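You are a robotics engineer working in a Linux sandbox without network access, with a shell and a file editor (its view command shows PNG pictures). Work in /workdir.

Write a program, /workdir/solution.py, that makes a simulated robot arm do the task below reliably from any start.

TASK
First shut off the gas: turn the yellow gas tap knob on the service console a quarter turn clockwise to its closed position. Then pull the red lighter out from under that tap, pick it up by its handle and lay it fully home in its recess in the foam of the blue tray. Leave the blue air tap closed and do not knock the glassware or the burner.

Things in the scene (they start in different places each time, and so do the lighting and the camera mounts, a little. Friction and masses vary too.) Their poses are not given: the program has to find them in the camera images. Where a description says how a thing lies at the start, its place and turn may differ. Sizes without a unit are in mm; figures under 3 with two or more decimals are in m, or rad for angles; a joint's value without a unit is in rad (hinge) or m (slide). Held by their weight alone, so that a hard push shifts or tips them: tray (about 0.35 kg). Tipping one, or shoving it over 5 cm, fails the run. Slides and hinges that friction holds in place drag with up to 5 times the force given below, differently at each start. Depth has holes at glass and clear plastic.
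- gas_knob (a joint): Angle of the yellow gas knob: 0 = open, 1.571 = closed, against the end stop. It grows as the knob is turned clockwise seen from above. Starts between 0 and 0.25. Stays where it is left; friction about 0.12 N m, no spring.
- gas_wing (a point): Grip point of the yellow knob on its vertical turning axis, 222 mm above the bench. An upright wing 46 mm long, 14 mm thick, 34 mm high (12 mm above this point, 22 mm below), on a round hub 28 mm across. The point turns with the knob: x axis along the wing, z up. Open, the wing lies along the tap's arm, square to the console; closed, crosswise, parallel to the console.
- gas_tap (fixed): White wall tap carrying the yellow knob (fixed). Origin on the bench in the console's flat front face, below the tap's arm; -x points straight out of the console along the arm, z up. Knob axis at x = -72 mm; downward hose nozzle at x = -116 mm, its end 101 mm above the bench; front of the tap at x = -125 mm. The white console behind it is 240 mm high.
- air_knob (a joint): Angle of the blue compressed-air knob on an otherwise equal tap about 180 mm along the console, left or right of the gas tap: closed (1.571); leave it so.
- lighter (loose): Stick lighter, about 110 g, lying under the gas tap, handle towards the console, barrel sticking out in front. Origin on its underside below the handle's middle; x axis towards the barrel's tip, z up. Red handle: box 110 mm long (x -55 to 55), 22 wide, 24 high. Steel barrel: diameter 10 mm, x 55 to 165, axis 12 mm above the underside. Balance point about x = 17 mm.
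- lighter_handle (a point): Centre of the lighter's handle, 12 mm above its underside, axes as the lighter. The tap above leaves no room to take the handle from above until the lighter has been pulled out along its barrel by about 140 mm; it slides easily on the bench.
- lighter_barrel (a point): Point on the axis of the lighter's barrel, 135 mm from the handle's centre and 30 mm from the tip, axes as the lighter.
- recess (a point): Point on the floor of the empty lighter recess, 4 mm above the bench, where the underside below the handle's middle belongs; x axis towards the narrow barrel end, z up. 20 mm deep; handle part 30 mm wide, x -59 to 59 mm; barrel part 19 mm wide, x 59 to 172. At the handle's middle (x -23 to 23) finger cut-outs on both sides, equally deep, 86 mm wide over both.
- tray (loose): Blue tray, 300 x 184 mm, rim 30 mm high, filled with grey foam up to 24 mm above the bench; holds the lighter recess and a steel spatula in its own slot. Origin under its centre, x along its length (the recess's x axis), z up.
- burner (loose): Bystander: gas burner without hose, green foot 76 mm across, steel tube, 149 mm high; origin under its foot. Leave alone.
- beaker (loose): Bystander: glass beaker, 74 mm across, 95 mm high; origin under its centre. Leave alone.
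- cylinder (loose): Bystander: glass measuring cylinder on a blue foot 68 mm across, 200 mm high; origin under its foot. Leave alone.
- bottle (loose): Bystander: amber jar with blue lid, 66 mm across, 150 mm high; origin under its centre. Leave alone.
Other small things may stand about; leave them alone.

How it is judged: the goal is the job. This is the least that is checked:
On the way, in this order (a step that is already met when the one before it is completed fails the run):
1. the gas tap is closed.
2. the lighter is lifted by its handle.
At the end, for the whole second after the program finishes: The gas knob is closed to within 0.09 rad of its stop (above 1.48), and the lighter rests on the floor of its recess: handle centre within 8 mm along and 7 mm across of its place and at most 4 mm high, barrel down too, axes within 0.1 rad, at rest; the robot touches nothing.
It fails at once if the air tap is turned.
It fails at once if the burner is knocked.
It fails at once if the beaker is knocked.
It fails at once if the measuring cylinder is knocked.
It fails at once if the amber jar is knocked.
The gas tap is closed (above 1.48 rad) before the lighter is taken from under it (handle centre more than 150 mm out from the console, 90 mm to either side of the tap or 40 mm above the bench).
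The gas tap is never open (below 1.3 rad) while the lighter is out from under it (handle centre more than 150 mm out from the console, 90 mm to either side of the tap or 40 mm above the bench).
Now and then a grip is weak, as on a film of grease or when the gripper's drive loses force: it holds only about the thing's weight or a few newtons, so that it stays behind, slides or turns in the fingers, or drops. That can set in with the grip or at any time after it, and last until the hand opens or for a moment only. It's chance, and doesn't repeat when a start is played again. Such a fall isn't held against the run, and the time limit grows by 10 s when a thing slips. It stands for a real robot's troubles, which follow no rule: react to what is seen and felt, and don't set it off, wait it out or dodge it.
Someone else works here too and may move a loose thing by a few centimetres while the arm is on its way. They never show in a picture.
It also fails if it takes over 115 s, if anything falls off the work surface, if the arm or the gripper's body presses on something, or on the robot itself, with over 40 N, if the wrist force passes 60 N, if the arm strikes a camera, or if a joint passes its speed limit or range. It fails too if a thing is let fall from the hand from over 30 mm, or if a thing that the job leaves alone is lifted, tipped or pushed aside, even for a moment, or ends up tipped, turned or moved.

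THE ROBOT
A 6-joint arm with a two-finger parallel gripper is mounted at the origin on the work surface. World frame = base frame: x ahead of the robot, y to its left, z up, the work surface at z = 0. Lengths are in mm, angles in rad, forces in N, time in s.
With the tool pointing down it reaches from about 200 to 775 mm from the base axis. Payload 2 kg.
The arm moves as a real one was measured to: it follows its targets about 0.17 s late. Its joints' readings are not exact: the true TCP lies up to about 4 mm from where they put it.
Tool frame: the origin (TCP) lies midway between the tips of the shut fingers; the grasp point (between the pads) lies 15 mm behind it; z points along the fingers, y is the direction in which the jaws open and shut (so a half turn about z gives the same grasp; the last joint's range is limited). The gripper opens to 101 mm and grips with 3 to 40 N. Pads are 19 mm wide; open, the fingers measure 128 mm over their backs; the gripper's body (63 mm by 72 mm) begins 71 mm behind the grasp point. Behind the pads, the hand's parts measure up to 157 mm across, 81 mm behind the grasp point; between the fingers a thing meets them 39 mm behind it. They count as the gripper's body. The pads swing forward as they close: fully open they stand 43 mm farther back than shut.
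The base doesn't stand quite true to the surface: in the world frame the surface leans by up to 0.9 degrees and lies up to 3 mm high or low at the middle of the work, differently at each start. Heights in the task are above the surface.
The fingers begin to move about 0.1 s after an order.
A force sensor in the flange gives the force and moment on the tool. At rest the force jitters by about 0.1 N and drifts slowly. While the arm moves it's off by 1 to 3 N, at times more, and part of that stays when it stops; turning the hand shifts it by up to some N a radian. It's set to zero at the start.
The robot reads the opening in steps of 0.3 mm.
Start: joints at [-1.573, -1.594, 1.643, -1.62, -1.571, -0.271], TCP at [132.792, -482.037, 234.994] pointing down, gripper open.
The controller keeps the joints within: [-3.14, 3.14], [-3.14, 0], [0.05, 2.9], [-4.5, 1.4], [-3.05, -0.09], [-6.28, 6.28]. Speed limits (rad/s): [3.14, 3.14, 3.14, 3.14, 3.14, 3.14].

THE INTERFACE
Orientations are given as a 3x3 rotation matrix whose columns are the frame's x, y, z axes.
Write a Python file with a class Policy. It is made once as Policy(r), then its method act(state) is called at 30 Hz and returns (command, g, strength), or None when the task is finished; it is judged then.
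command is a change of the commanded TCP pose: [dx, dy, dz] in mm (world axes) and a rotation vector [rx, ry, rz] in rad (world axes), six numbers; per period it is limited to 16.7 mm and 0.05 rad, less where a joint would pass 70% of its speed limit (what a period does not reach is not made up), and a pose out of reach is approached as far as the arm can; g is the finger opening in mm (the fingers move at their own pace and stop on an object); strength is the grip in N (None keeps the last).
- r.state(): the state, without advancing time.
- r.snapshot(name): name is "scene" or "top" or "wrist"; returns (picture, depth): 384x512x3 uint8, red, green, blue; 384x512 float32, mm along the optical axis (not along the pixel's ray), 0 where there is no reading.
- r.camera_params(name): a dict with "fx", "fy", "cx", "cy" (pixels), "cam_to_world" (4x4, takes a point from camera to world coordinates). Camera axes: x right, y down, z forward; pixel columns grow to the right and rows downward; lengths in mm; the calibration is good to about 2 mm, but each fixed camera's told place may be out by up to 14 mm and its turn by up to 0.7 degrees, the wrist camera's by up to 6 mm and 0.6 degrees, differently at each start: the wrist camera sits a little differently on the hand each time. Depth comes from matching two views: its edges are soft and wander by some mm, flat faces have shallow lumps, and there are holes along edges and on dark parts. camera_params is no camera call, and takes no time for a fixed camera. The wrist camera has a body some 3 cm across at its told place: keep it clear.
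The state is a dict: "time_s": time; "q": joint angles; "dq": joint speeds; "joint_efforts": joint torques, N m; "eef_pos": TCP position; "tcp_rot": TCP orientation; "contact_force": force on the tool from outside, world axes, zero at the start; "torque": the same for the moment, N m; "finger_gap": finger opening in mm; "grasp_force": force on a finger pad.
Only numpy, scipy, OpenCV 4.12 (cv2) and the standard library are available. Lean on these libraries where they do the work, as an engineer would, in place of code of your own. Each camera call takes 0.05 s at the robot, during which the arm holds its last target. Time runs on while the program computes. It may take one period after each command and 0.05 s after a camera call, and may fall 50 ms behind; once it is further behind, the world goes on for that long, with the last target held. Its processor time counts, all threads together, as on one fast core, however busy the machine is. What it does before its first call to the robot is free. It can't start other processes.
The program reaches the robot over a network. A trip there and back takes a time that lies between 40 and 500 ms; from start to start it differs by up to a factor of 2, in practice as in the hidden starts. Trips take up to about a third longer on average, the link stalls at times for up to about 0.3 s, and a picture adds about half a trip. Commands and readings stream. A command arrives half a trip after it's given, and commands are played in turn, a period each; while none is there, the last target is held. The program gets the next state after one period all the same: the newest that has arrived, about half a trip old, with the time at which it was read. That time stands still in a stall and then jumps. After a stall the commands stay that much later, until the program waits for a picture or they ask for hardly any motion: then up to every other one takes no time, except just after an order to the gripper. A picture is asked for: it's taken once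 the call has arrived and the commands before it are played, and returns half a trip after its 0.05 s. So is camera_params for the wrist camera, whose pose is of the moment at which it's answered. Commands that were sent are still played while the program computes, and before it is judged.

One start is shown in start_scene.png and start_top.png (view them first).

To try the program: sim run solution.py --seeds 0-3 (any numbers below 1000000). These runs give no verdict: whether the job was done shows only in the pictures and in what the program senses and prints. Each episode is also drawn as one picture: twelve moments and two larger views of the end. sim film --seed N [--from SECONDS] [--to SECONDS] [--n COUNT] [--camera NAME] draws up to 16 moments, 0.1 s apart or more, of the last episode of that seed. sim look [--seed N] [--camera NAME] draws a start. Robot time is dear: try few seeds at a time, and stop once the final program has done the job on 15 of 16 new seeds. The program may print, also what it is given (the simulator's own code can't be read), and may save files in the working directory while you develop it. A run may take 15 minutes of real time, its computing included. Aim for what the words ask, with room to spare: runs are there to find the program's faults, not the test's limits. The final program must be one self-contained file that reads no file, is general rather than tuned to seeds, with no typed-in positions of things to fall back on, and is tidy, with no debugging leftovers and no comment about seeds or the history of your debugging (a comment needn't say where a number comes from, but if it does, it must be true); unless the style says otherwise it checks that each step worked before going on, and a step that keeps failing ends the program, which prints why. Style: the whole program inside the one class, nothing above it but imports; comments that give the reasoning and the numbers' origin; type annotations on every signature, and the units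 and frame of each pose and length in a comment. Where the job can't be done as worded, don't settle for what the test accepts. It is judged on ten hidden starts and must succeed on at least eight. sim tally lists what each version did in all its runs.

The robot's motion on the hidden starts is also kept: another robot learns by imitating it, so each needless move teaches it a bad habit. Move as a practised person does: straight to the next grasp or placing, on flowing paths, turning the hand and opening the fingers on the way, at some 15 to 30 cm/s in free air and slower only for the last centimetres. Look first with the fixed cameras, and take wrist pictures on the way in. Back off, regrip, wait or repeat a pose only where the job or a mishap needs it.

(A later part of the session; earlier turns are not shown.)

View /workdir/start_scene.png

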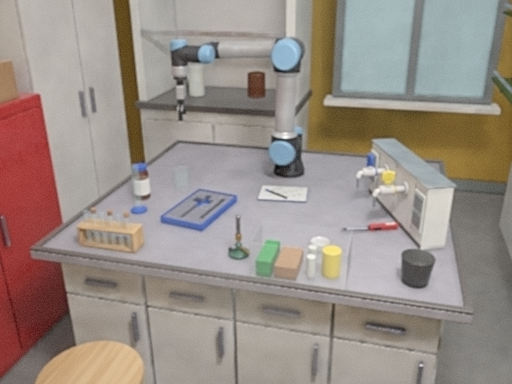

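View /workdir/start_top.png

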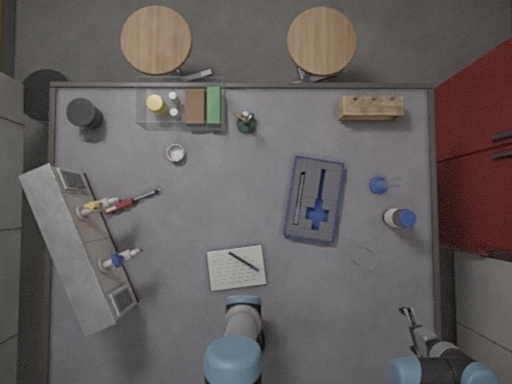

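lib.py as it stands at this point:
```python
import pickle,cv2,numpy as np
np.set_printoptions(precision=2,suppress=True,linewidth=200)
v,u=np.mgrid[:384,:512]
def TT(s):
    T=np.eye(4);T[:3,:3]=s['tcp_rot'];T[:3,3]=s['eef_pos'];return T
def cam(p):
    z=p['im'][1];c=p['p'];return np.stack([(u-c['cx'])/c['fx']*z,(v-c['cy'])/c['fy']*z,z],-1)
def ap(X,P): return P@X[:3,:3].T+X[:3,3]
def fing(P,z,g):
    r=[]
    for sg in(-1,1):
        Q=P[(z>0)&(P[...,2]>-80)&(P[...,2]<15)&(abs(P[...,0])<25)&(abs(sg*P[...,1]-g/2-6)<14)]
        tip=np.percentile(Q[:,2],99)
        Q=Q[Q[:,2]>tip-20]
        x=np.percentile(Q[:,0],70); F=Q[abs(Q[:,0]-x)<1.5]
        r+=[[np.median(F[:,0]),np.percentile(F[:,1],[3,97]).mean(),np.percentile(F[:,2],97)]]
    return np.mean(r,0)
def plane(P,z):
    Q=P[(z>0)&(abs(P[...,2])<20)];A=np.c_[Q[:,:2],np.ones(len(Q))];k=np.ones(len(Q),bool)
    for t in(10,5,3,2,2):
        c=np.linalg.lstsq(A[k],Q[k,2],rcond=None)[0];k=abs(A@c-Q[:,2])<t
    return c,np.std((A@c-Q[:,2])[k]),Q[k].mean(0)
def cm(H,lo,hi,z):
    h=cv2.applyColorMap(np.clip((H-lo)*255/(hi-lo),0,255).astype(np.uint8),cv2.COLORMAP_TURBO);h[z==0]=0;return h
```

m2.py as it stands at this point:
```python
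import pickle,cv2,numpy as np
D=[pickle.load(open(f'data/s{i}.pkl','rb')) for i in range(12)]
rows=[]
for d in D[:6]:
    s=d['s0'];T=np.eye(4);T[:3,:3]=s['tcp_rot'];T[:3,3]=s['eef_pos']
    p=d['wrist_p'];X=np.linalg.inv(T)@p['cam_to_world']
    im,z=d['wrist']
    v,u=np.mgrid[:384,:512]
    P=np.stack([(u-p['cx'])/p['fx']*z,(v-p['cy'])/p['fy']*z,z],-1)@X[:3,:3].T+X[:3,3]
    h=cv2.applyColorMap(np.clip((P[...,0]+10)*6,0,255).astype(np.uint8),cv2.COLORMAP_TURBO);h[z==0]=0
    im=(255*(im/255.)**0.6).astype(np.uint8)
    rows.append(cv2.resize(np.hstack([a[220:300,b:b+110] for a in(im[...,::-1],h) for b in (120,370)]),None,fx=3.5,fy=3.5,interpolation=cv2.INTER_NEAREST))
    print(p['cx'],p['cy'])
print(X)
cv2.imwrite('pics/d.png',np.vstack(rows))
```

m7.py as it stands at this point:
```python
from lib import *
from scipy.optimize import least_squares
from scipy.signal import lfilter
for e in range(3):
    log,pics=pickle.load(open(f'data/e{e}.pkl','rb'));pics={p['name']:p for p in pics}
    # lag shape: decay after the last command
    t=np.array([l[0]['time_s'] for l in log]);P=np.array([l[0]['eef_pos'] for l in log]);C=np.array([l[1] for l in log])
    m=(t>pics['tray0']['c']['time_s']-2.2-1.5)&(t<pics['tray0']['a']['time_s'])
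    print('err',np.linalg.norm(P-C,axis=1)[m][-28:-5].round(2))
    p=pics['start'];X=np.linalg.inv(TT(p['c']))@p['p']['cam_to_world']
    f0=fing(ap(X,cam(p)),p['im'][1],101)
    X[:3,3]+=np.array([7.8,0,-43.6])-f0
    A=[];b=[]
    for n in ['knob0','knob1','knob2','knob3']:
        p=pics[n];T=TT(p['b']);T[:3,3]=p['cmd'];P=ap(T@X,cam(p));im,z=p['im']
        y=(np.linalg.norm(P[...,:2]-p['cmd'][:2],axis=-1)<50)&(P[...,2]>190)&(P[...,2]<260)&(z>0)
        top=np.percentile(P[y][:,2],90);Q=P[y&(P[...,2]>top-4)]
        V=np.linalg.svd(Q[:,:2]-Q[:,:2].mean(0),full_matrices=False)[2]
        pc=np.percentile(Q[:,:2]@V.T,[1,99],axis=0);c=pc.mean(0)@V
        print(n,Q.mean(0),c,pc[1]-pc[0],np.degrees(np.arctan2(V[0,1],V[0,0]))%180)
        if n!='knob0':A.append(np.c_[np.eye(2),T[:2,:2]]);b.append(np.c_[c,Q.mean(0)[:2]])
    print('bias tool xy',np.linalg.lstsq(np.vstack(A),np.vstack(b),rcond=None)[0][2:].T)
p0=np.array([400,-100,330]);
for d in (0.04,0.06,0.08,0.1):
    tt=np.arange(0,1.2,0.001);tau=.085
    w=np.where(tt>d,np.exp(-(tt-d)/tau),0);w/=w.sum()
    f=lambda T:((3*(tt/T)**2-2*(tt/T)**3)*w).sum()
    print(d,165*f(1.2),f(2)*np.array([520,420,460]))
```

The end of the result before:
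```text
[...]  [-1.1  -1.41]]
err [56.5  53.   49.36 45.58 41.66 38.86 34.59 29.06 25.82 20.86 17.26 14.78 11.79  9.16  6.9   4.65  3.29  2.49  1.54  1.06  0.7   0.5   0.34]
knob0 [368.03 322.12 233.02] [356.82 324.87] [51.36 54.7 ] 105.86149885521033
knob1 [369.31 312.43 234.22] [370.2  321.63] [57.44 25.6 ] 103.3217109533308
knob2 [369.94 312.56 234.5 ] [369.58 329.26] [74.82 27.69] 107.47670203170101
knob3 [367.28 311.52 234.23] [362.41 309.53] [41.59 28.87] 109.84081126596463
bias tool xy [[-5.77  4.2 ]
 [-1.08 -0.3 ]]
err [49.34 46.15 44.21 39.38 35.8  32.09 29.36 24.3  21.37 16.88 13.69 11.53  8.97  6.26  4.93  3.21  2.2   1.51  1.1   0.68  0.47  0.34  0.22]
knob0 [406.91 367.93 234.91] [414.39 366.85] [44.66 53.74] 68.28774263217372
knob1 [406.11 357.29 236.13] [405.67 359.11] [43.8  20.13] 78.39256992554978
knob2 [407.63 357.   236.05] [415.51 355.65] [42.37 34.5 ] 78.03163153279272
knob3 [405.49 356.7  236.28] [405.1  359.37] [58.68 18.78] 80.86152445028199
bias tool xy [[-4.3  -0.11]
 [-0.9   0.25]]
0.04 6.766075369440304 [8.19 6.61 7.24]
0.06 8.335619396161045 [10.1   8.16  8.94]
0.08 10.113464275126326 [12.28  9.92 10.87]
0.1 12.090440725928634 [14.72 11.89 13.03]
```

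```bash
cd /workdir; cat > solution.py <<'E'
from collections import deque
from types import SimpleNamespace
from typing import Any, Callable, Generator, Optional, Sequence

import cv2
import numpy as np
from scipy.interpolate import BSpline
from scipy.optimize import least_squares
from scipy.spatial import cKDTree
from scipy.spatial.transform import Rotation


class Policy:
    """Close the gas tap, pull the lighter out by its barrel, lay it in its recess.

    Lengths are in mm, angles in rad, forces in N. A pose is a 4x4 matrix from the
    thing's frame (as the task defines it) to the world unless a comment says otherwise.
    The job is a generator that yields one command a period. The top camera gives the
    rough layout; each grasp and placing is aimed by a wrist picture taken just before it.
    """

    Order = tuple[np.ndarray, float, float]  # TCP step (world), finger opening, grip
    Steps = Generator[Order, None, Any]

    DT = 1 / 30
    UP = np.array([0.0, 0.0, 1.0])  # world
    FLIP = np.diag([1.0, -1.0, -1.0])  # tool axes in the frame of a thing taken from above
    TRIES = 4

    # Motion.
    SPEED = 280.0  # mm/s in free air
    ACCEL = 700.0  # mm/s^2
    TURN_RATE = 1.25  # rad/s, under the interface's 1.5
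    LAG = (0.08, 0.088)  # s, dead time and time constant fitted to the arm's 0.17 s lag
    BUMP = 25.0  # N, a force that no step of the job needs

    # Front edge of the open fingertips, tool frame. Measured in wrist pictures; it
    # agrees with the 19 mm pads that stand 43 mm back.
    OPEN_TIPS = np.array([9.0, 0.0, -43.6])

    # Tap, from the task: knob axis out from the console, wing top above the bench.
    KNOB_OUT = 72.0
    WING_TOP = 234.0

    # Lighter, in its own frame.
    BARREL_GRIP = 140.0  # x; the pads end 15 mm short of the tip
    HANDLE_GRIP = 9.0  # x; near the balance point (17), pads 4.5 mm inside the cut-outs
    TIP_HEIGHT = 5.0  # z of the fingertips: clear of the bench, below the barrel (7)
    FREE_OUT = 195.0  # pads this far from the console leave the hand 34 mm from the tap
    LOOK_HEIGHT = 60.0  # fingertips above a grasp for the last look, clear of the lighter

    # The recess as three rectangles (x centre, half length, half width), its own frame.
    RECESS = np.array([[0.0, 59.0, 15.0], [100.0, 72.0, 9.5], [0.0, 23.0, 43.0]])

    def __init__(self, r: Any) -> None:
        self.r = r
        self.state = r.state()
        self.pos = np.array(self.state["eef_pos"], float)  # commanded TCP, world
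        self.rot = np.array(self.state["tcp_rot"], float)
        self.sent = deque([np.zeros(6)] * 20, maxlen=20)  # latest steps, newest first
        self.gap = 101.0
        self.grip = 40.0
        self.job = self._job()

    def act(self, state: dict) -> Optional[Order]:
        self.state = state
        try:
            return next(self.job, None)
        except RuntimeError as error:
            print(f"Giving up at {state['time_s']:.1f} s: {error}")
            return None

    # ------------------------------------------------------------------ the job

    def _job(self) -> Steps:
        self._survey()
        view = yield from self._close_gas()
        # The lighter's handle starts about under the knob, its barrel pointing out.
        lighter = self._find_lighter(view, self._shift(self.tap, [self.KNOB_OUT, 0, 0]), 90)
        if lighter is None:
            lighter = self._shift(self.tap, [self.KNOB_OUT, 0, 0])
        for _ in range(2 * self.TRIES):
            lighter = yield from self._fetch(lighter)
            lighter, home = yield from self._lay_home(lighter)
            if home:
                print(f"Done at {self.state['time_s']:.1f} s: gas closed, lighter home.")
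                return
        raise RuntimeError("the lighter would not go home in its recess")

    def _close_gas(self) -> Steps:
        """Turn the knob to its stop; returns the wrist view that shows it closed."""
        self.gap = 38.0  # 12 mm of room on each side of the wing
        out = self._yaw(self.tap)
        above = self._shift(self.tap, [self.KNOB_OUT, 0, self.WING_TOP + 40])[:3, 3]
        # Rise over the glassware at once, and bow outwards round the robot's base.
        cruise = max(above[2] + 40, self.pos[2])
        middle = (self.pos + above) / 2
        middle[:2] *= 480 / np.linalg.norm(middle[:2])
        via = [self.pos + 0.25 * (middle - self.pos), middle, above + 60 * self._unit(middle - above)]
        via = [np.r_[p[:2], cruise] for p in via]
        # The wing starts 0 to 0.25 rad turned: meet it halfway.
        yield from self._glide(via + [above], self._hand(out - 0.125))
        view = self._look()
        knob = self._find_knob(view, above)
        self._register(view, knob)
        out = self._yaw(self.tap)

        for _ in range(self.TRIES):
            # Of the wing's two directions, take the one within the knob's travel.
            angle = (out - self._yaw(knob) + np.pi / 4) % np.pi - np.pi / 4
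            # Fingertips 7 mm above the hub put the pads' middle on the grip point.
            grasp = knob[:3, 3] - 27 * self.UP
            if self.pos[2] > knob[2, 3]:
                yield from self._glide([knob[:3, 3] + 5 * self.UP, grasp], self._hand(out - angle),
                                       turn=(0.0, 0.6), speed=150)
            else:
                yield from self._glide([grasp], self._hand(out - angle))
            if (yield from self._close(14.0, 40.0)):
                # 0.03 rad past the stop takes up the pads' give and the error of sight.
                yield from self._turn_knob(np.pi / 2 + 0.03 - angle)
            yield from self._open(38.0)
            view = self._look()
            knob = self._find_knob(view, self.pos)
            # The tap is closed from 0.09 rad before its stop; demand about half of that.
            if abs(np.cos(out - self._yaw(knob))) < 0.05:
                return view
            print("The gas knob is not at its stop: gripping it again.")
        raise RuntimeError("the gas knob would not close")

    def _turn_knob(self, angle: float) -> Steps:
        """Turn the gripped knob clockwise by `angle`, yielding to sideways forces."""
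        start = self.rot
        count = max(int(1.5 * abs(angle) / self.TURN_RATE / self.DT), 12)
        for t in np.linspace(0, 1, count + 1)[1:]:
            turned = Rotation.from_rotvec(-angle * t * t * (3 - 2 * t) * self.UP).as_matrix()
            yield self._order(self.pos, turned @ start)
        yield from self._hold(4)

    def _fetch(self, lighter: np.ndarray) -> Steps:
        """Get the lighter, last known at pose `lighter`, into the hand by its handle."""
        pulls = 0
        for _ in range(2 * self.TRIES):
            under_tap = self._out(lighter) < self.FREE_OUT
            grip_x = self.BARREL_GRIP if under_tap else self.HANDLE_GRIP
            self.gap = 34.0 if under_tap else 44.0
            yield from self._travel(self._grasp(lighter, grip_x, self.LOOK_HEIGHT))
            view = self._look()
            seen = self._find_lighter(view, lighter, 160)
            if seen is None:
                lighter = yield from self._search()
                continue
            lighter = seen
            grasp = self._grasp(lighter, grip_x, self._finger_room(view, lighter, grip_x))
            far = np.linalg.norm(grasp[:2, 3] - self.pos[:2]) > 70
            if far or under_tap != (self._out(lighter) < self.FREE_OUT):
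                continue
            if not (yield from self._descend(grasp)):
                continue
            if under_tap:
                pulls += 1
                if pulls > self.TRIES:
                    break
                lighter = yield from self._pull(lighter)
            elif (yield from self._close(22.0, 30.0)):
                return lighter
            else:
                print("The fingers missed the handle.")
                yield from self._open(44.0)
        raise RuntimeError("the lighter could not be pulled out and gripped")

    def _pull(self, lighter: np.ndarray) -> Steps:
        """Slide the lighter out by its barrel; returns the pose it should now have."""
        # A light grip is plenty for 110 g and lets the handle stay down on the bench.
        if (yield from self._close(10.0, 12.0)):
            outward = max(lighter[:3, 0] @ self.tap[:3, 0], 0.5)
            length = (self.FREE_OUT + 22 - self._out(lighter)) / outward
            start = self.pos
            # Rise 1 mm on the way, as the bench's slope is only known to 0.6 degrees.
            yield from self._glide([start + length * lighter[:3, 0] + self.UP], speed=200)
            lighter = self._shift(lighter, [np.linalg.norm(self.pos - start), 0, 0])
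        yield from self._open(26.0)
        return lighter

    def _lay_home(self, lighter: np.ndarray) -> Steps:
        """Carry the gripped lighter to the recess and let go.

        Returns the lighter's last known pose and whether it is home.
        """
        held = np.linalg.inv(self._tool()) @ lighter  # the lighter's pose in the tool frame
        picked = self._tool()

        def dropped() -> bool:
            return self.state["finger_gap"] < 17

        # Underside 50 mm above the recess's floor: 24 mm over the tray's rim.
        hover = self._shift(self.recess, [0, 0, 50]) @ np.linalg.inv(held)
        yield from self._travel(hover, dropped)
        for _ in range(self.TRIES):
            if dropped():
                break
            view = self._look()
            seen = self._find_lighter(view, view.tool @ held, 90)
            recess = self._find_recess(view, self.recess, 90, 0.45)
            if seen is None or recess is None:
                yield from self._glide([self.pos + 40 * self.UP], stop=dropped)
                continue
            self.recess = recess
            held = np.linalg.inv(view.tool) @ seen
            tips = np.linalg.inv(held)[:3, 3]  # fingertips in the lighter's frame
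            if abs(tips[0]) > 12.5 or tips[2] < 0.5 or abs(held[2, 0]) > 0.2:
                print("The lighter has shifted in the fingers: laying it down to regrip.")
                return (yield from self._lay_back(lighter, held, dropped)), False
            # Let go 0.5 mm above the floor rather than press on it.
            goal = self._shift(recess, [0, 0, 0.5]) @ np.linalg.inv(held)
            if np.linalg.norm(goal[:2, 3] - self.pos[:2]) > 25:
                # The tray has been moved: follow it, and aim again from over it.
                goal[2, 3] += 45
                yield from self._glide([goal[:3, 3]], goal[:3, :3], stop=dropped)
                continue
            if not (yield from self._descend(goal, dropped)):
                continue
            yield from self._open(36.0)  # the fingers' backs stay 11 mm inside the cut-outs
            yield from self._glide([self.pos + 70 * self.UP])
            return self._check_home(self._look())
        else:
            raise RuntimeError("the recess could not be found and entered")
        print("The lighter slipped out of the fingers.")
        self.gap = 44.0
        return (yield from self._search()), False

    def _lay_back(self, lighter: np.ndarray, held: np.ndarray, dropped: Callable[[], bool]) -> Steps:
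        """Put the lighter, at `held` in the tool frame, back at the pose it was taken from."""
        goal = self._shift(lighter, [0, 0, 3]) @ np.linalg.inv(held)
        goal[2, 3] = max(goal[2, 3], lighter[2, 3] + self.TIP_HEIGHT)
        yield from self._travel(goal, dropped)
        yield from self._open(44.0)
        return lighter

    def _check_home(self, view: SimpleNamespace) -> tuple[np.ndarray, bool]:
        """The lighter's pose in `view`, and whether it lies on the floor of the recess."""
        lighter = self._find_lighter(view, self.recess, 90)
        if lighter is None:
            return self.recess, False
        recess = self._find_recess(view, self.recess, 30, 0.15)
        if recess is not None:
            self.recess = recess
        error = np.linalg.inv(self.recess) @ lighter
        # Somewhat tighter than the task's 8, 7 and 4 mm and 0.1 rad.
        home = np.all(np.abs(error[:3, 3]) < [7, 6, 3]) and error[0, 0] > np.cos(0.06)
        if not home:
            print("The lighter is not seated: taking it up again.")
        return lighter, bool(home)

    def _search(self) -> Steps:
        """Find a lost lighter: first from above the hand, then by the top camera."""
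        high = np.r_[self.pos[:2], max(self.pos[2], 190.0)]
        yield from self._glide([high], self._hand(self._yaw(self.rot)))
        guess = self._pose(self.pos * [1, 1, 0], self._yaw(self.rot))
        lighter = self._find_lighter(self._look(), guess, 400)
        if lighter is None:
            # Draw the arm in, out of the top camera's sight of the bench.
            aside = np.r_[260 * self._unit(self.pos[:2]), 330.0]
            yield from self._glide([np.r_[self.pos[:2], 330.0], aside])
            lighter = self._find_lighter(self._look_top(), guess, 800)
        if lighter is None:
            raise RuntimeError("the lighter is nowhere to be seen")
        return lighter

    # ------------------------------------------------------------------ planning

    def _out(self, lighter: np.ndarray) -> float:
        """How far from the console the grip on the handle is."""
        return float((self._shift(lighter, [self.HANDLE_GRIP, 0, 0])[:3, 3] - self.tap[:3, 3]) @ self.tap[:3, 0])

    def _grasp(self, lighter: np.ndarray, x: float, z: float) -> np.ndarray:
        """TCP pose with the fingertips at (x, 0, z) in the lighter's frame.

        The wrist camera sits on the tool's +x side, so it stays clear of the tap.
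        """
        pose = self._shift(lighter, [x, 0, z])
        pose[:3, :3] = pose[:3, :3] @ self.FLIP
        return pose

    def _finger_room(self, view: SimpleNamespace, lighter: np.ndarray, x: float) -> float:
        """Fingertip height (lighter's frame) that clears whatever lies beside it at `x`."""
        p = self._into(lighter, view.xyz[view.free][::2])
        beside = (np.abs(p[:, 0] - x) < 11) & (np.abs(p[:, 1]) > 15) & (np.abs(p[:, 1]) < self.gap / 2 + 14)
        z = p[beside & (p[:, 2] < 30), 2]
        highest = np.percentile(z, 95) if len(z) > 30 else 0.0
        return float(np.clip(highest + 2, self.TIP_HEIGHT, 16))

    def _travel(self, goal: np.ndarray, stop: Optional[Callable[[], bool]] = None) -> Steps:
        """Go up, across and down to the TCP pose `goal`, as low as obstacles allow."""
        start, end = self.pos, goal[:3, 3]
        across = np.linalg.norm(end[:2] - start[:2])
        if across < 30:
            yield from self._glide([np.r_[start[:2], max(start[2], end[2])], end], goal[:3, :3],
                                   turn=(0.5, 1.0), stop=stop)
            return
        if start[2] > 150 and (start - self.tap[:3, 3]) @ self.tap[:3, 0] < 125:
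            # From the knob: lift the fingers off the wing, and be turned square to the
            # console before going down in front of the tap.
            top = self.tap[2, 3] + self.WING_TOP + 40
            front = end + 25 * self.tap[:3, 0]
            via = [np.r_[start[:2], top - 20], np.r_[start[:2], top], np.r_[front[:2], top],
                   np.r_[front[:2], (top + end[2]) / 2], end]
            yield from self._glide(via, goal[:3, :3], turn=(0.08, 0.7), stop=stop)
            return
        middle, height = self._clear_way(goal)
        via = [np.r_[start[:2], height], np.r_[middle, height], np.r_[end[:2], height], end]
        yield from self._glide(via, goal[:3, :3], turn=(0.1, 0.9), stop=stop)

    def _clear_way(self, goal: np.ndarray) -> tuple[np.ndarray, float]:
        """A middle control point (world x, y) and TCP height (world z) for going to `goal`.

        A low way keeps a slip harmless, so bow towards the base before going over things.
        """
        start, end = self.pos, goal[:3, 3]
        low = max(end[2], self.tap[2, 3] + 65)
        middle = (start[:2] + end[:2]) / 2
        if np.linalg.norm(end - start) < 180:
            return middle, low
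        t = np.linspace(0.1, 0.9, 17)[:, None]
        swing = np.angle(np.exp(1j * (self._yaw(goal) - self._yaw(self.rot))))
        yaw = self._yaw(self.rot) + swing * self._ease((t - 0.1) / 0.8)
        tree = cKDTree(self.obstacles[:, :2])
        best = (np.inf, middle)
        for bow in (0, 80, 160, 240):
            bent = middle - bow * self._unit(middle)
            way = (1 - t) ** 2 * start[:2] + 2 * t * (1 - t) * bent + t ** 2 * end[:2]
            # The lighter's length is swept with 70 mm to spare for things that get moved.
            swept = np.vstack([way + x * np.c_[np.cos(yaw), np.sin(yaw)] for x in (-50, 20, 90, 160)])
            near = np.concatenate(tree.query_ball_point(swept, 70)).astype(int)
            height = max(low, self.obstacles[near, 2].max(initial=0) + 40)
            if height < best[0] - 10 and (bow == 0 or np.linalg.norm(way, axis=1).min() > 300):
                best = (height, bent)
        return best[1], float(best[0])

    # ------------------------------------------------------------------ motion

    def _order(self, pos: np.ndarray, rot: np.ndarray) -> Order:
        """The command that takes the commanded TCP to `pos`, `rot` (world)."""
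        step = np.r_[pos - self.pos, Rotation.from_matrix(rot @ self.rot.T).as_rotvec()]
        self.pos, self.rot = pos, rot
        self.sent.appendleft(step)
        return step, self.gap, self.grip

    def _hold(self, periods: int) -> Steps:
        for _ in range(periods):
            yield self._order(self.pos, self.rot)

    def _glide(self, via: Sequence[np.ndarray], rot: Optional[np.ndarray] = None,
               turn: tuple[float, float] = (0.0, 1.0), speed: float = SPEED, ending: float = 6.0,
               stop: Optional[Callable[[], bool]] = None) -> Steps:
        """Follow a spline with control points `via` (world) to the last of them.

        The hand turns to `rot` over the share `turn` of the way. Near the end the speed
        is `ending` (1/s) times the distance left. Returns False if `stop` cut it short.
        """
        start = self.rot
        spin = Rotation.from_matrix((start if rot is None else rot) @ start.T).as_rotvec()
        points = np.array([self.pos, *via])
        degree = min(2, len(via))
        knots = np.r_[[0] * degree, np.linspace(0, 1, len(points) - degree + 1), [1] * degree]
        curve = BSpline(knots, points, degree)(np.linspace(0, 1, 200))
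        run = np.r_[0, np.cumsum(np.linalg.norm(np.diff(curve, axis=0), axis=1) + 1e-6)]
        share = np.linspace(0, 1, 120)
        path = np.column_stack([np.interp(share * run[-1], run, c) for c in curve.T])
        turned = self._ease((share - turn[0]) / (turn[1] - turn[0]))

        # Fastest speed along the way within the limits on speed, turning and acceleration.
        # A turn counts as a way of 100 mm a radian, so that turning on the spot works too.
        angle = np.linalg.norm(spin)
        length = max(run[-1], 100 * angle, 1.0)
        s, ds = share * length, length / (len(share) - 1)
        bend = np.linalg.norm(np.gradient(np.gradient(path, ds, axis=0), ds, axis=0), axis=1)
        limit = np.minimum.reduce([
            np.sqrt(1.5 * self.ACCEL / (bend + 1e-9)),
            self.TURN_RATE / (angle * np.gradient(turned, ds) + 1e-9),
            np.minimum(speed, 20 + ending * (length - s))])
        limit[0] = 10
        v = np.sqrt(np.min(limit ** 2 + 2 * self.ACCEL * np.abs(s[:, None] - s), axis=1))
        time = np.r_[0, np.cumsum(2 * ds / (v[1:] + v[:-1]))]
        ticks = np.linspace(0, time[-1], int(time[-1] / self.DT) + 2)[1:]

        rest = np.array(self.state["contact_force"])
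        for k in np.interp(ticks, time, share):
            if stop is not None and stop():
                return False
            if np.linalg.norm(self.state["contact_force"] - rest) > self.BUMP:
                print("The hand met something: backing off.")
                yield from self._back_off()
                return False
            pos = np.array([np.interp(k, share, c) for c in path.T])
            yield self._order(pos, Rotation.from_rotvec(spin * np.interp(k, share, turned)).as_matrix() @ start)
        return True

    def _back_off(self) -> Steps:
        """Retrace the latest steps, the quickest way out of a contact."""
        for step in list(self.sent):
            yield self._order(self.pos - step[:3], Rotation.from_rotvec(-step[3:]).as_matrix() @ self.rot)

    def _descend(self, goal: np.ndarray, stop: Optional[Callable[[], bool]] = None) -> Steps:
        """Line up over the TCP pose `goal` in the first part of the way, then sink onto it."""
        end, back = goal[:3, 3], -goal[:3, 2]
        height = max((self.pos - end) @ back, 40.0)
        via = [end + 0.9 * height * back, end + 0.55 * height * back, end]
        return (yield from self._glide(via, goal[:3, :3], turn=(0.0, 0.45), speed=150, ending=4.0, stop=stop))

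    def _close(self, width: float, grip: float) -> Steps:
        """Shut the fingers with `grip`; returns whether they hold something `width` thick."""
        self.gap, self.grip = 0.0, grip
        first = self.state["finger_gap"]
        gaps = deque(maxlen=3)
        for _ in range(60):
            read = self.state["time_s"]
            yield from self._hold(1)
            if self.state["time_s"] > read:  # in a stall the readings only seem to rest
                gaps.append(self.state["finger_gap"])
            if len(gaps) == 3 and np.ptp(gaps) < 0.5 and gaps[-1] < first - 2:
                break
        return abs(self.state["finger_gap"] - width) < 4

    def _open(self, gap: float) -> Steps:
        """Open to `gap`: the fingers start after 0.1 s and were measured at 125 mm/s."""
        travel = max(gap - self.state["finger_gap"], 0)
        self.gap = gap
        yield from self._hold(int((0.1 + travel / 125) / self.DT))

    # ------------------------------------------------------------------ cameras

    def _survey(self) -> None:
        """Calibrate the wrist camera, and get the rough layout from the top camera."""
        self.wrist = self.r.camera_params("wrist")
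        self.mount = np.linalg.inv(self._tool()) @ self.wrist["cam_to_world"]  # camera to tool
        self._calibrate_wrist()
        self.top_error = np.zeros(3)  # what to add to the top camera's points, world
        view = self._look_top()
        hue, saturation = view.hsv[..., 0], view.hsv[..., 1]
        # The console is the largest thing 240 mm high; the gas knob is yellow and as high.
        console = view.xyz[self._largest(view.free & (np.abs(view.height - 240) < 8), 5)][:, :2]
        if len(console) < 500:
            raise RuntimeError("the console is not in the top picture")
        centre, out = console.mean(0), self._axes(console)[1]
        yellow = view.xyz[view.free & (hue > 15) & (hue < 38) & (saturation > 55) & (np.abs(view.height - 220) < 30)]
        yellow = yellow[cKDTree(console).query(yellow[:, :2])[0] < 110]
        if len(yellow) < 4:
            raise RuntimeError("the yellow knob is not in the top picture")
        knob = np.r_[np.median(yellow[:, :2], axis=0), 0]
        knob[2] = view.plane @ [*knob[:2], 1]
        out *= np.sign(out @ (knob[:2] - centre))
        # Frame under the gas tap in the console's face, with x out of the console.
        self.tap = self._shift(self._pose(knob, np.arctan2(out[1], out[0])), [-self.KNOB_OUT, 0, 0])

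        blue = view.xyz[view.free & (hue > 100) & (hue < 130) & (saturation > 80) & (np.abs(view.height - 15) < 25)]
        if len(blue) < 50:
            raise RuntimeError("the blue tray is not in the top picture")
        self.recess = self._find_recess(view, self._pose(np.median(blue, axis=0), 0), 130, np.pi)
        if self.recess is None:
            raise RuntimeError("the recess is not in the top picture")

        # Obstacles (world): whatever stands taller than the tray, below the robot's arm.
        # Glass shows as a hole in the depth and counts as high as the measuring cylinder.
        solid = view.xyz[view.free & (view.height > 45) & (view.height < 260)]
        glass = self._on_bench(view, cv2.morphologyEx((~view.free).view(np.uint8), cv2.MORPH_OPEN, np.ones((4, 4))) > 0)
        self.obstacles = np.vstack([solid[::2], glass[::2] + 200 * self.UP])

    def _calibrate_wrist(self) -> None:
        """Shift the told mount (up to 6 mm out) so that the open fingertips sit right."""
        depth = self.r.snapshot("wrist")[1]
        p = self._cloud(depth, self.wrist, self.mount)[(depth > 0) & (depth < 220)]  # tool frame
        tips = []
        for side in (-1, 1):
            finger = p[(np.abs(p[:, 0]) < 25) & (np.abs(side * p[:, 1] - 57) < 20) & (np.abs(p[:, 2] + 50) < 30)]
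            if len(finger) < 200:
                raise RuntimeError("the wrist camera does not see the open fingers")
            finger = finger[finger[:, 2] > np.percentile(finger[:, 2], 99) - 20]
            face = finger[np.abs(finger[:, 0] - np.percentile(finger[:, 0], 70)) < 1.5]
            tips.append([np.median(face[:, 0]), np.percentile(face[:, 1], [3, 97]).mean(),
                         np.percentile(face[:, 2], 97)])
        self.mount[:3, 3] += self.OPEN_TIPS - np.mean(tips, axis=0)

    def _register(self, view: SimpleNamespace, knob: np.ndarray) -> None:
        """Fix the tap's frame by the wrist `view`, and correct the top camera's findings."""
        p = self._into(self.tap, view.xyz[view.free][::5])
        face = p[(np.abs(p[:, 0]) < 45) & (np.abs(p[:, 1]) < 200) & (np.abs(p[:, 2] - 130) < 90)]
        yaw = self._yaw(self.tap)
        if len(face) > 300:
            # A robust line through the console's face, which has sockets and taps on it.
            dy, dx = cv2.fitLine(face[:, 1::-1].astype(np.float32), cv2.DIST_WELSCH, 1.5, 0.01, 0.001)[:2, 0]
            if abs(dx / dy) < 0.05:
                yaw -= np.arctan(dx / dy)
        tap = self._shift(self._pose(knob[:3, 3], yaw), [-self.KNOB_OUT, 0, -self.WING_TOP])
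        self.top_error = tap[:3, 3] - self.tap[:3, 3]
        self.tap = tap
        self.recess[:3, 3] += self.top_error
        self.obstacles += self.top_error

    def _look_top(self) -> SimpleNamespace:
        picture, depth = self.r.snapshot("top")
        camera = self.r.camera_params("top")
        pose = np.array(camera["cam_to_world"])
        pose[:3, 3] += self.top_error
        return self._view(picture, depth, camera, pose, depth > 0)

    def _look(self) -> SimpleNamespace:
        """A wrist view, with the hand masked out."""
        picture, depth = self.r.snapshot("wrist")
        # The picture is taken as the last command is played, when the lagging arm still
        # has a share of each of the latest steps to go.
        age = (np.arange(len(self.sent)) + 0.5) * self.DT
        behind = np.minimum(np.exp((self.LAG[0] - age) / self.LAG[1]), 1) @ np.array(self.sent)
        tool = self._tool()
        tool[:3, 3] -= behind[:3]
        tool[:3, :3] = Rotation.from_rotvec(-behind[3:]).as_matrix() @ self.rot
        self.sent.extend([np.zeros(6)] * len(self.sent))
        self.state = self.r.state()

        x, y, z = np.moveaxis(self._cloud(depth, self.wrist, self.mount), 2, 0)  # tool frame
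        fingers = (z < 3) & (np.abs(x) < 13) & (np.abs(y) > self.state["finger_gap"] / 2 - 2)
        hand = (np.abs(x) < 50) & (np.abs(y) < 90) & ((z < -36) | fingers)
        # The soft edges round the hand are depths of nothing.
        hand = cv2.dilate((hand & (depth > 0)).view(np.uint8), np.ones((5, 5))) > 0
        view = self._view(picture, depth, self.wrist, tool @ self.mount, (depth > 0) & ~hand)
        view.tool = tool
        return view

    def _view(self, picture: np.ndarray, depth: np.ndarray, camera: dict, pose: np.ndarray,
              free: np.ndarray) -> SimpleNamespace:
        """Per pixel: colour, world point and height above the bench fitted in this view."""
        xyz = self._cloud(depth, camera, pose)
        p = xyz[::5, ::5][free[::5, ::5]]
        p = p[np.abs(p[:, 2]) < 45]
        if len(p) < 100:
            raise RuntimeError("the bench is not in the picture")
        # Everything stands on the bench, so start from the low points and tighten.
        terms = np.c_[p[:, :2], np.ones(len(p))]
        plane = np.array([0, 0, np.percentile(p[:, 2], 20)])  # z = plane @ (x, y, 1), world
        band = 8.0
        for _ in range(5):
            inside = np.abs(terms @ plane - p[:, 2]) < band
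            plane = np.linalg.lstsq(terms[inside], p[inside, 2], rcond=None)[0]
            noise = float(np.std(terms[inside] @ plane - p[inside, 2]))
            band = max(2.5 * noise, 1.5)
        return SimpleNamespace(
            hsv=cv2.cvtColor(cv2.blur(picture, (2, 2) if noise > 1.5 else (3, 3)), cv2.COLOR_RGB2HSV),
            xyz=xyz, free=free, plane=plane, noise=noise, camera=camera, pose=pose,
            height=xyz @ np.float32([-plane[0], -plane[1], 1]) - np.float32(plane[2]))

    def _on_bench(self, view: SimpleNamespace, mask: np.ndarray) -> np.ndarray:
        """World points where the rays of the pixels in `mask` meet the bench."""
        eye = view.pose[:3, 3]
        rays = self._cloud(np.ones(mask.shape, np.float32), view.camera, view.pose)[mask] - eye
        normal = np.r_[-view.plane[:2], 1]
        return eye + rays * ((view.plane[2] - normal @ eye) / (rays @ normal))[:, None]

    # ------------------------------------------------------------------ finding things

    def _find_knob(self, view: SimpleNamespace, near: np.ndarray) -> np.ndarray:
        """Pose of the middle of the wing's top (x along it, either way), by `near` (world)."""
        close = view.free & (np.abs(view.xyz[..., 0] - near[0]) < 55) & (np.abs(view.xyz[..., 1] - near[1]) < 55)
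        close &= (view.xyz - self.tap[:3, 3].astype(np.float32)) @ self.tap[:3, 0].astype(np.float32) > 35
        top = self._largest(close & (np.abs(view.height - self.WING_TOP) < 8), 3)
        if top.sum() < 200 or not 12 < np.median(view.hsv[top, 0]) < 42:
            raise RuntimeError("the yellow knob is not under the hand")
        p = view.xyz[top]
        level = np.percentile(p[:, 2], 70)
        p = p[p[:, 2] > level - 4, :2]
        axes = self._axes(p)
        centre = np.percentile(p @ axes.T, [2, 98], axis=0).mean(0) @ axes
        return self._pose(np.r_[centre, level], np.arctan2(axes[0, 1], axes[0, 0]))

    def _find_lighter(self, view: SimpleNamespace, guess: np.ndarray, reach: float) -> Optional[np.ndarray]:
        """The lighter's pose within `reach` of the pose `guess`; None if it is not seen."""
        middle = self._shift(guess, [55, 0, 0])[:3, 3]
        close = view.free & (view.height > 6) & (view.height < max(guess[2, 3], 0) + 90)
        close &= (np.abs(view.xyz[..., 0] - middle[0]) < reach + 110) & (np.abs(view.xyz[..., 1] - middle[1]) < reach + 110)
        hue, saturation = view.hsv[..., 0], view.hsv[..., 1]
        red = view.xyz[self._largest(close & ((hue < 7) | (hue > 170)) & (saturation > 90), 2)]
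        points = view.xyz[close]
        pose = self._by_handle(red, points) if len(red) > 30 else None
        if pose is None:
            pose = self._by_barrel(view, close, guess, reach)
        if pose is None or view.noise > 1.5:
            return pose

        # Refine sideways place, height, yaw and pitch on the surface of box and barrel.
        def moved(x: np.ndarray) -> np.ndarray:
            change = np.eye(4)  # in the lighter's frame, turning about its middle
            change[:3, :3] = Rotation.from_rotvec([0, x[2] / 100, x[3] / 100]).as_matrix()
            change[:3, 3] = [55, x[0], x[1]] - 55 * change[:3, 0]
            return change

        for band in (6.0, 2.5):
            p = self._into(pose, points)
            p = p[(np.abs(p[:, 1]) < 20) & (np.abs(p[:, 0] - 55) < 105) & (np.abs(p[:, 0] - 58) > 12)]
            p = p[(np.abs(self._off_lighter(p)) < band) & (p[:, 2] > 9)]
            if len(p) < 40:
                return None
            p = p[::len(p) // 500 + 1]
            fit = least_squares(lambda x: np.r_[self._off_lighter(self._into(moved(x), p)), 0.3 * x],
                                np.zeros(4), loss="soft_l1", f_scale=0.7, max_nfev=8)
            pose = pose @ moved(fit.x)
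        return pose

    def _by_handle(self, red: np.ndarray, points: np.ndarray) -> Optional[np.ndarray]:
        """Rough lighter pose from its `red` points, if enough handle shows (all world)."""
        axis = self._axes(red)[0]
        along = red @ axis
        if np.ptp(np.percentile(along, [2, 98])) < 45:
            return None
        best = (10, None)
        for x in (axis, -axis):
            pose = self._pose(red.mean(0), np.arctan2(x[1], x[0]), np.arcsin(x[2]))
            p = self._into(pose, red)
            top = np.percentile(p[:, 2], 75)
            face = p[p[:, 2] > top - 3]
            pose = self._shift(pose, [np.percentile(face[:, 0], 99.5) - 55,
                                      np.percentile(face[:, 1], [3, 97]).mean(), top - 24])
            # The right end is the one with a barrel: a ridge with nothing as high beside it.
            p = self._into(pose, points)
            side = np.abs(p[(np.abs(p[:, 0] - 110) < 45) & (np.abs(p[:, 2] - 15) < 7), 1])
            score = np.sum(side < 9) - 0.9 * np.sum(np.abs(side - 18) < 9)
            if score > best[0]:
                best = (score, pose)
        return best[1]

    def _by_barrel(self, view: SimpleNamespace, close: np.ndarray, guess: np.ndarray,
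                   reach: float) -> Optional[np.ndarray]:
        """Rough pose of a lighter flat on the bench and turned about as `guess`, by its tip."""
        ridge = close & (np.abs(view.height - 16.5) < 3.5)
        count, labels, stats, _ = cv2.connectedComponentsWithStats(ridge.view(np.uint8))
        best = (reach, None)
        for label in 1 + np.flatnonzero(stats[1:, cv2.CC_STAT_AREA] > 80):
            p = view.xyz[labels == label][:, :2]
            axis = self._axes(p)[0]
            axis *= np.sign(axis @ guess[:2, 0])
            # Only the front part: farther back the handle's edges are as high.
            p = p[p @ axis > np.max(p @ axis) - 90]
            axis, across = self._axes(p)
            axis *= np.sign(axis @ guess[:2, 0])
            along = (p - p.mean(0)) @ axis
            if np.ptp(along) < 40 or np.std(p @ across) > 4.5 or axis @ guess[:2, 0] < 0.75:
                continue
            origin = p.mean(0) + (np.percentile(along, 99.5) - 165) * axis
            distance = np.linalg.norm(origin - guess[:2, 3])
            if distance < best[0]:
                best = (distance, self._pose(np.r_[origin, view.plane @ [*origin, 1]],
                                             np.arctan2(axis[1], axis[0]), np.arctan(view.plane[:2] @ axis)))
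        return best[1]

    @staticmethod
    def _off_lighter(p: np.ndarray) -> np.ndarray:
        """Signed distance of points (lighter's frame) from the handle's or barrel's side."""
        y, z = np.abs(p[:, 1]), p[:, 2] - 12
        return np.where(p[:, 0] < 55, np.maximum(y - 11, np.abs(z) - 12), np.hypot(y, z) - 5)

    def _find_recess(self, view: SimpleNamespace, guess: np.ndarray, reach: float,
                     span: float) -> Optional[np.ndarray]:
        """The recess's pose within `reach` and `span` (yaw) of the pose `guess`, or None."""
        size, cell = reach + 190, 4.0
        corner = guess[:2, 3] - size
        x, y = view.xyz[..., 0], view.xyz[..., 1]
        close = view.free & (np.abs(x - guess[0, 3]) < size) & (np.abs(y - guess[1, 3]) < size)
        foam = close & (np.abs(view.height - 24) < 3 * view.noise + 0.5)
        hollow = close & (view.height < 24) & ~foam
        if foam.sum() < 300:
            return None

        # Coarse: slide the turned outline over a map of hollow (+1) and foam (-1) cells.
        cells = int(2 * size / cell) + 1
        chart = np.zeros((cells, cells), np.float32)
        for mask, value in ((hollow & (view.height < 14), 1), (foam, -1)):
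            chart[((x[mask] - corner[0]) / cell).astype(int), ((y[mask] - corner[1]) / cell).astype(int)] = value
        grid = np.moveaxis(np.mgrid[-47:48, -47:48] * cell, 0, 2)
        off = self._off_recess(grid.reshape(-1, 2)).reshape(95, 95)
        outline = np.float32(off < -1) - 0.6 * np.float32((off > 1) & (off < 14))
        best = (0.0, np.zeros(3))
        for yaw in self._yaw(guess) + np.linspace(-span, span, 2 * int(span / 0.1) + 1):
            turned = cv2.warpAffine(outline, cv2.getRotationMatrix2D((47, 47), np.degrees(yaw), 1), (95, 95))
            _, score, _, (j, i) = cv2.minMaxLoc(cv2.matchTemplate(chart, turned, cv2.TM_CCORR))
            if score > best[0]:
                best = (score, np.r_[corner + (np.array([i, j]) + 47.5) * cell, yaw])

        # Fine: lay the outline on the foam's edge pixels.
        edge = view.xyz[foam & (cv2.dilate(hollow.view(np.uint8), np.ones((3, 3))) > 0) &
                        (cv2.dilate((hollow & (view.height < 14)).view(np.uint8), np.ones((11, 11))) > 0)]

        def misfit(place: np.ndarray, p: np.ndarray) -> np.ndarray:
            return self._off_recess(self._into(self._pose(np.r_[place[:2], 0], place[2]), p)[:, :2])

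        place = best[1]  # world x, y and yaw
        for band in (9.0, 3 * view.noise + 1):
            p = edge[np.abs(misfit(place, edge)) < band]
            if len(p) < 60:
                return None
            place = least_squares(misfit, place, args=(p[::len(p) // 600 + 1],), loss="soft_l1",
                                  x_scale=[1, 1, 0.01], max_nfev=10).x
        if best[0] < 0.15 * np.abs(outline).sum():
            return None
        around = view.xyz[foam][::7]
        around = misfit(place, around) < 25
        floor = np.median(view.height[foam][::7][around]) - 20 + view.plane @ [*place[:2], 1]
        slope = view.plane[:2] @ [np.cos(place[2]), np.sin(place[2])]
        return self._pose(np.r_[place[:2], floor], place[2], np.arctan(slope))

    def _off_recess(self, p: np.ndarray) -> np.ndarray:
        """Signed distance of points (x, y in the recess's frame) from its outline."""
        centre, half_x, half_y = self.RECESS.T[:, :, None]
        return np.maximum(np.abs(p[:, 0] - centre) - half_x, np.abs(p[:, 1]) - half_y).min(0)

    # ------------------------------------------------------------------ geometry

    def _tool(self) -> np.ndarray:
        """The commanded TCP pose."""
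        pose = np.eye(4)
        pose[:3, :3], pose[:3, 3] = self.rot, self.pos
        return pose

    def _hand(self, yaw: float) -> np.ndarray:
        """Tool orientation (world) pointing down, with its x axis at `yaw`."""
        return self._pose(np.zeros(3), yaw)[:3, :3] @ self.FLIP

    @staticmethod
    def _pose(origin: np.ndarray, yaw: float, rise: float = 0.0) -> np.ndarray:
        """Pose at `origin` (world) whose x axis heads to `yaw` and climbs by `rise`."""
        pose = np.eye(4)
        pose[:3, :3] = Rotation.from_euler("ZY", [yaw, -rise]).as_matrix()
        pose[:3, 3] = origin
        return pose

    @staticmethod
    def _shift(pose: np.ndarray, offset: Sequence[float]) -> np.ndarray:
        """`pose` moved by `offset`, given in its own frame."""
        moved = pose.copy()
        moved[:3, 3] += pose[:3, :3] @ offset
        return moved

    @staticmethod
    def _into(pose: np.ndarray, points: np.ndarray) -> np.ndarray:
        """World `points` in the frame of `pose`."""
        return (points - pose[:3, 3]) @ pose[:3, :3]

    @staticmethod
    def _cloud(depth: np.ndarray, camera: dict, pose: np.ndarray) -> np.ndarray:
        """A point per pixel, in the frame in which the camera has `pose`."""
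        rows, columns = depth.shape
        x = np.float32((np.arange(columns) - camera["cx"]) / camera["fx"])
        y = np.float32((np.arange(rows) - camera["cy"]) / camera["fy"])[:, None]
        return cv2.transform(cv2.merge([x * depth, y * depth, depth]), pose[:3])

    @staticmethod
    def _largest(mask: np.ndarray, thickness: int) -> np.ndarray:
        """The largest patch of `mask` that is at least `thickness` pixels thick."""
        core = cv2.erode(mask.view(np.uint8), np.ones((thickness, thickness)), anchor=(0, 0))
        core = cv2.dilate(core, np.ones((thickness, thickness)), anchor=(thickness - 1, thickness - 1))
        count, labels, stats, _ = cv2.connectedComponentsWithStats(core)
        return labels == (1 + np.argmax(stats[1:, cv2.CC_STAT_AREA]) if count > 1 else -1)

    @staticmethod
    def _axes(points: np.ndarray) -> np.ndarray:
        """Principal directions of `points` as rows, the longest first."""
        return np.linalg.eigh(np.cov(points.T))[1].T[::-1].copy()

    @staticmethod
    def _yaw(pose: np.ndarray) -> float:
        """Heading of a pose's or orientation's x axis, seen from above."""
        return float(np.arctan2(pose[1, 0], pose[0, 0]))

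    @staticmethod
    def _unit(vector: np.ndarray) -> np.ndarray:
        return vector / np.linalg.norm(vector)

    @staticmethod
    def _ease(t: np.ndarray) -> np.ndarray:
        """Smooth rise from 0 to 1 as `t` goes from 0 to 1."""
        t = np.clip(t, 0, 1)
        return t * t * (3 - 2 * t)
E
cat > off.py <<'E'
# offline check of perception on recorded pictures
from lib import *
import time
from solution import Policy
class R:
    def __init__(s,st,pics): s.st=st;s.pics=pics
    def state(s): return s.st
    def snapshot(s,n): return s.pics[n][0]
    def camera_params(s,n): return s.pics[n][1]
def d(P): return None if P is None else (P[:3,3].round(1),round(np.degrees(Policy._yaw(P)),2),round(np.degrees(P[2,0]),2))
def tm(f,*a):
    t=time.process_time();r=f(*a);return r,round((time.process_time()-t)*1e3)
if __name__=='__main__':
  for i in range(12):
    D=pickle.load(open(f'data/s{i}.pkl','rb'));r=R(D['s0'],{n:(D[n],D[n+'_p']) for n in('top','wrist')})
    p=Policy(r);_,t=tm(p._survey);print(i,t,d(p.tap),d(p.recess),len(p.obstacles),d(p._find_lighter(p._look_top(),p.tap,800)))
  for e in range(3):
    log,pics=pickle.load(open(f'data/e{e}.pkl','rb'));pics={p['name']:p for p in pics}
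    r=R(pics['start']['c'],{'top':(pics['top']['im'],pics['top']['p']),'wrist':(pics['start']['im'],pics['start']['p'])})
    p=Policy(r);p._survey()
    def look(n):
        q=pics[n];r.st=q['b'];r.pics['wrist']=(q['im'],q['p']);p.pos=q['b']['eef_pos'];p.rot=q['b']['tcp_rot'];return p._look()
    for n in('knob1','knob2','knob3'):
        v,t=tm(look,n);k,t2=tm(p._find_knob,v,p.pos)
        if n=='knob1':print(d(p.tap));p._register(v,k);print(d(p.tap),d(p.recess))
        L,t3=tm(p._find_lighter,v,p._shift(p.tap,[72,0,0]),90)
        print(n,t,t2,t3,d(k),d(L))
    for n in('bar1','bar2'):
        v=look(n);L,t=tm(p._find_lighter,v,p._shift(p.tap,[72,0,0]),90);print(n,t,d(L),p._out(L),p._finger_room(v,L,140))
    for n in('tray0','tray1','g22'):
        v=look(n);L,t=tm(p._find_recess,v,p.recess,90,.45);print(n,t,d(L))
E
OMP_NUM_THREADS=1 OPENBLAS_NUM_THREADS=1 python3 off.py
```

```text
0 298 (array([427.6, 490.8,  11.9]), np.float64(-101.62), np.float64(-0.0)) (array([ 381.4, -237.5,    9.8]), np.float64(-19.14), np.float64(-0.44)) 9019 None
1 334 (array([330.3, 391.3,  -6.4]), np.float64(-63.24), np.float64(-0.0)) (array([ 462.6, -214.2,   -9.5]), np.float64(9.49), np.float64(-0.74)) 9382 None
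2 271 (array([418.7, 432.1,  13.5]), np.float64(-91.45), np.float64(-0.0)) (array([ 609.7, -159.2,   10.4]), np.float64(-5.49), np.float64(0.2)) 8935 None
3 302 (array([454.4, 320.4,   8.2]), np.float64(-78.66), np.float64(-0.0)) (array([ 519.2, -265.1,   14.3]), np.float64(-19.7), np.float64(0.68)) 8414 None
4 326 (array([389.7, 348.1,  -9.5]), np.float64(-74.09), np.float64(-0.0)) (array([ 488.3, -246.5,   -6.7]), np.float64(7.63), np.float64(-0.71)) 8724 None
5 340 (array([506.6, 477.6,  -3.2]), np.float64(-77.19), np.float64(-0.0)) (array([ 541.1, -178.5,   -7.2]), np.float64(0.83), np.float64(-0.06)) 9040 (array([528.1, 359.5,   0.9]), np.float64(107.93), np.float64(-4.76))
6 349 (array([530. , 469.8,   2.2]), np.float64(-85.34), np.float64(-0.0)) (array([ 590.2, -282.6,    8.1]), np.float64(5.44), np.float64(-0.48)) 9687 (array([522.2, 406.4,   4.7]), np.float64(-86.64), np.float64(-2.77))
7 289 (array([417. , 390.4,   1.1]), np.float64(-75.44), np.float64(-0.0)) (array([ 468.5, -177.1,   -0.3]), np.float64(-11.0), np.float64(0.74)) 8948 None
8 364 (array([553.3, 437.3,   2.6]), np.float64(-74.71), np.float64(-0.0)) (array([ 454.3, -245.3,    8.2]), np.float64(16.18), np.float64(-0.38)) 8785 (array([570.7, 363.6,   1.6]), np.float64(-81.23), np.float64(-0.13))
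9 340 (array([579.3, 340.8,  -3.7]), np.float64(-87.63), np.float64(-0.0)) (array([ 530.4, -274.9,    4. ]), np.float64(-8.93), np.float64(-0.43)) 8730 (array([567.2, 275.6,  -2.7]), np.float64(-86.03), np.float64(-2.13))
10 314 (array([419.2, 385.5,   8.1]), np.float64(-90.74), np.float64(-0.0)) (array([ 464.1, -197.6,    2.3]), np.float64(-11.18), np.float64(-1.07)) 8315 None
11 248 (array([540.4, 326.8,  -4.5]), np.float64(-114.11), np.float64(-0.0)) (array([ 406.9, -323.3,    1.4]), np.float64(19.28), np.float64(-0.15)) 8386 (array([517.7, 258. ,   1.2]), np.float64(-114.83), np.float64(-6.79))
(array([427.6, 490.8,  11.9]), np.float64(-101.62), np.float64(-0.0))
(array([416.8, 487.2,   5.8]), np.float64(-100.59), np.float64(-0.0)) (array([ 370.6, -241.1,    3.6]), np.float64(-19.14), np.float64(-0.44))
knob1 25 21 54 (array([403.6, 416.4, 239.8]), np.float64(66.53), np.float64(0.0)) (array([400.8, 427.5,   5.1]), np.float64(-96.0), np.float64(-0.27))
knob2 19 18 51 (array([402.9, 415.7, 239.9]), np.float64(65.96), np.float64(0.0)) (array([397.9, 410.4,   5. ]), np.float64(-96.22), np.float64(0.53))
knob3 19 22 51 (array([403. , 418.1, 239.9]), np.float64(66.11), np.float64(0.0)) (array([395.8, 416.8,   4.9]), np.float64(-96.05), np.float64(-0.69))
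bar1 51 (array([396.9, 415. ,   3.3]), np.float64(-96.19), np.float64(-0.06)) 83.55177559260987 5.0
bar2 48 (array([396.4, 415.6,   2.9]), np.float64(-96.18), np.float64(0.13)) 83.0913504223259 5.0
tray0 63 (array([ 375.1, -238.1,    2.9]), np.float64(-19.05), np.float64(-0.89))
tray1 62 (array([ 376.4, -239.3,    2.9]), np.float64(-18.9), np.float64(-0.88))
g22 60 (array([ 376.5, -239.1,    2.8]), np.float64(-19.08), np.float64(-0.89))
(array([330.3, 391.3,  -6.4]), np.float64(-63.24), np.float64(-0.0))
(array([336.6, 375.4,   0.4]), np.float64(-62.8), np.float64(-0.0)) (array([ 468.8, -230. ,   -2.8]), np.float64(9.49), np.float64(-0.74))
knob1 18 18 79 (array([369.5, 311.4, 234.4]), np.float64(109.84), np.float64(0.0)) (array([362.8, 330.9,   0.9]), np.float64(-67.83), np.float64(-0.89))
knob2 18 23 58 (array([369.1, 311.4, 234.6]), np.float64(109.3), np.float64(0.0)) (array([371.7, 313.8,  -1. ]), np.float64(-68.36), np.float64(0.37))
knob3 20 21 46 (array([368.3, 311.9, 234.3]), np.float64(108.87), np.float64(0.0)) (array([368. , 312.9,  -1.2]), np.float64(-68.46), np.float64(-0.02))
bar1 66 (array([369.2, 315.6,  -1.4]), np.float64(-68.57), np.float64(0.01)) 77.13297667411187 5.0
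bar2 57 (array([368.8, 315.5,  -1.3]), np.float64(-68.28), np.float64(0.06)) 76.97733538299579 5.0
tray0 59 (array([ 465.2, -231.3,    2.1]), np.float64(10.15), np.float64(-1.33))
tray1 52 (array([ 466.5, -231.4,    2.4]), np.float64(10.1), np.float64(-1.32))
g22 51 (array([ 466.5, -231.4,    2.4]), np.float64(10.07), np.float64(-1.31))
(array([418.7, 432.1,  13.5]), np.float64(-91.45), np.float64(-0.0))
(array([407.5, 428.5,   2.7]), np.float64(-91.29), np.float64(-0.0)) (array([ 598.5, -162.9,   -0.4]), np.float64(-5.49), np.float64(0.2))
knob1 17 20 56 (array([405.9, 356.5, 236.7]), np.float64(80.11), np.float64(0.0)) (array([407.8, 358.2,   1.9]), np.float64(-85.48), np.float64(-0.25))
knob2 20 21 72 (array([406.4, 357. , 236.6]), np.float64(79.76), np.float64(0.0)) (array([409.7, 359.4,   1.8]), np.float64(-85.31), np.float64(-0.34))
knob3 24 28 53 (array([406.5, 356.6, 236.6]), np.float64(79.23), np.float64(0.0)) (array([407.5, 356.5,   1.8]), np.float64(-85.18), np.float64(0.14))
bar1 68 (array([408.4, 359.2,   0.2]), np.float64(-85.65), np.float64(-0.21)) 78.18324902254838 5.0
bar2 56 (array([408.4, 359.9,  -0.2]), np.float64(-85.45), np.float64(0.01)) 77.4794615247461 5.0
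tray0 70 (array([ 597.3, -165.6,    0.7]), np.float64(-6.54), np.float64(-0.26))
tray1 62 (array([ 614.7, -173.9,    0.6]), np.float64(-6.46), np.float64(-0.24))
g22 75 (array([ 614.7, -173.8,    0.6]), np.float64(-6.39), np.float64(-0.26))
```

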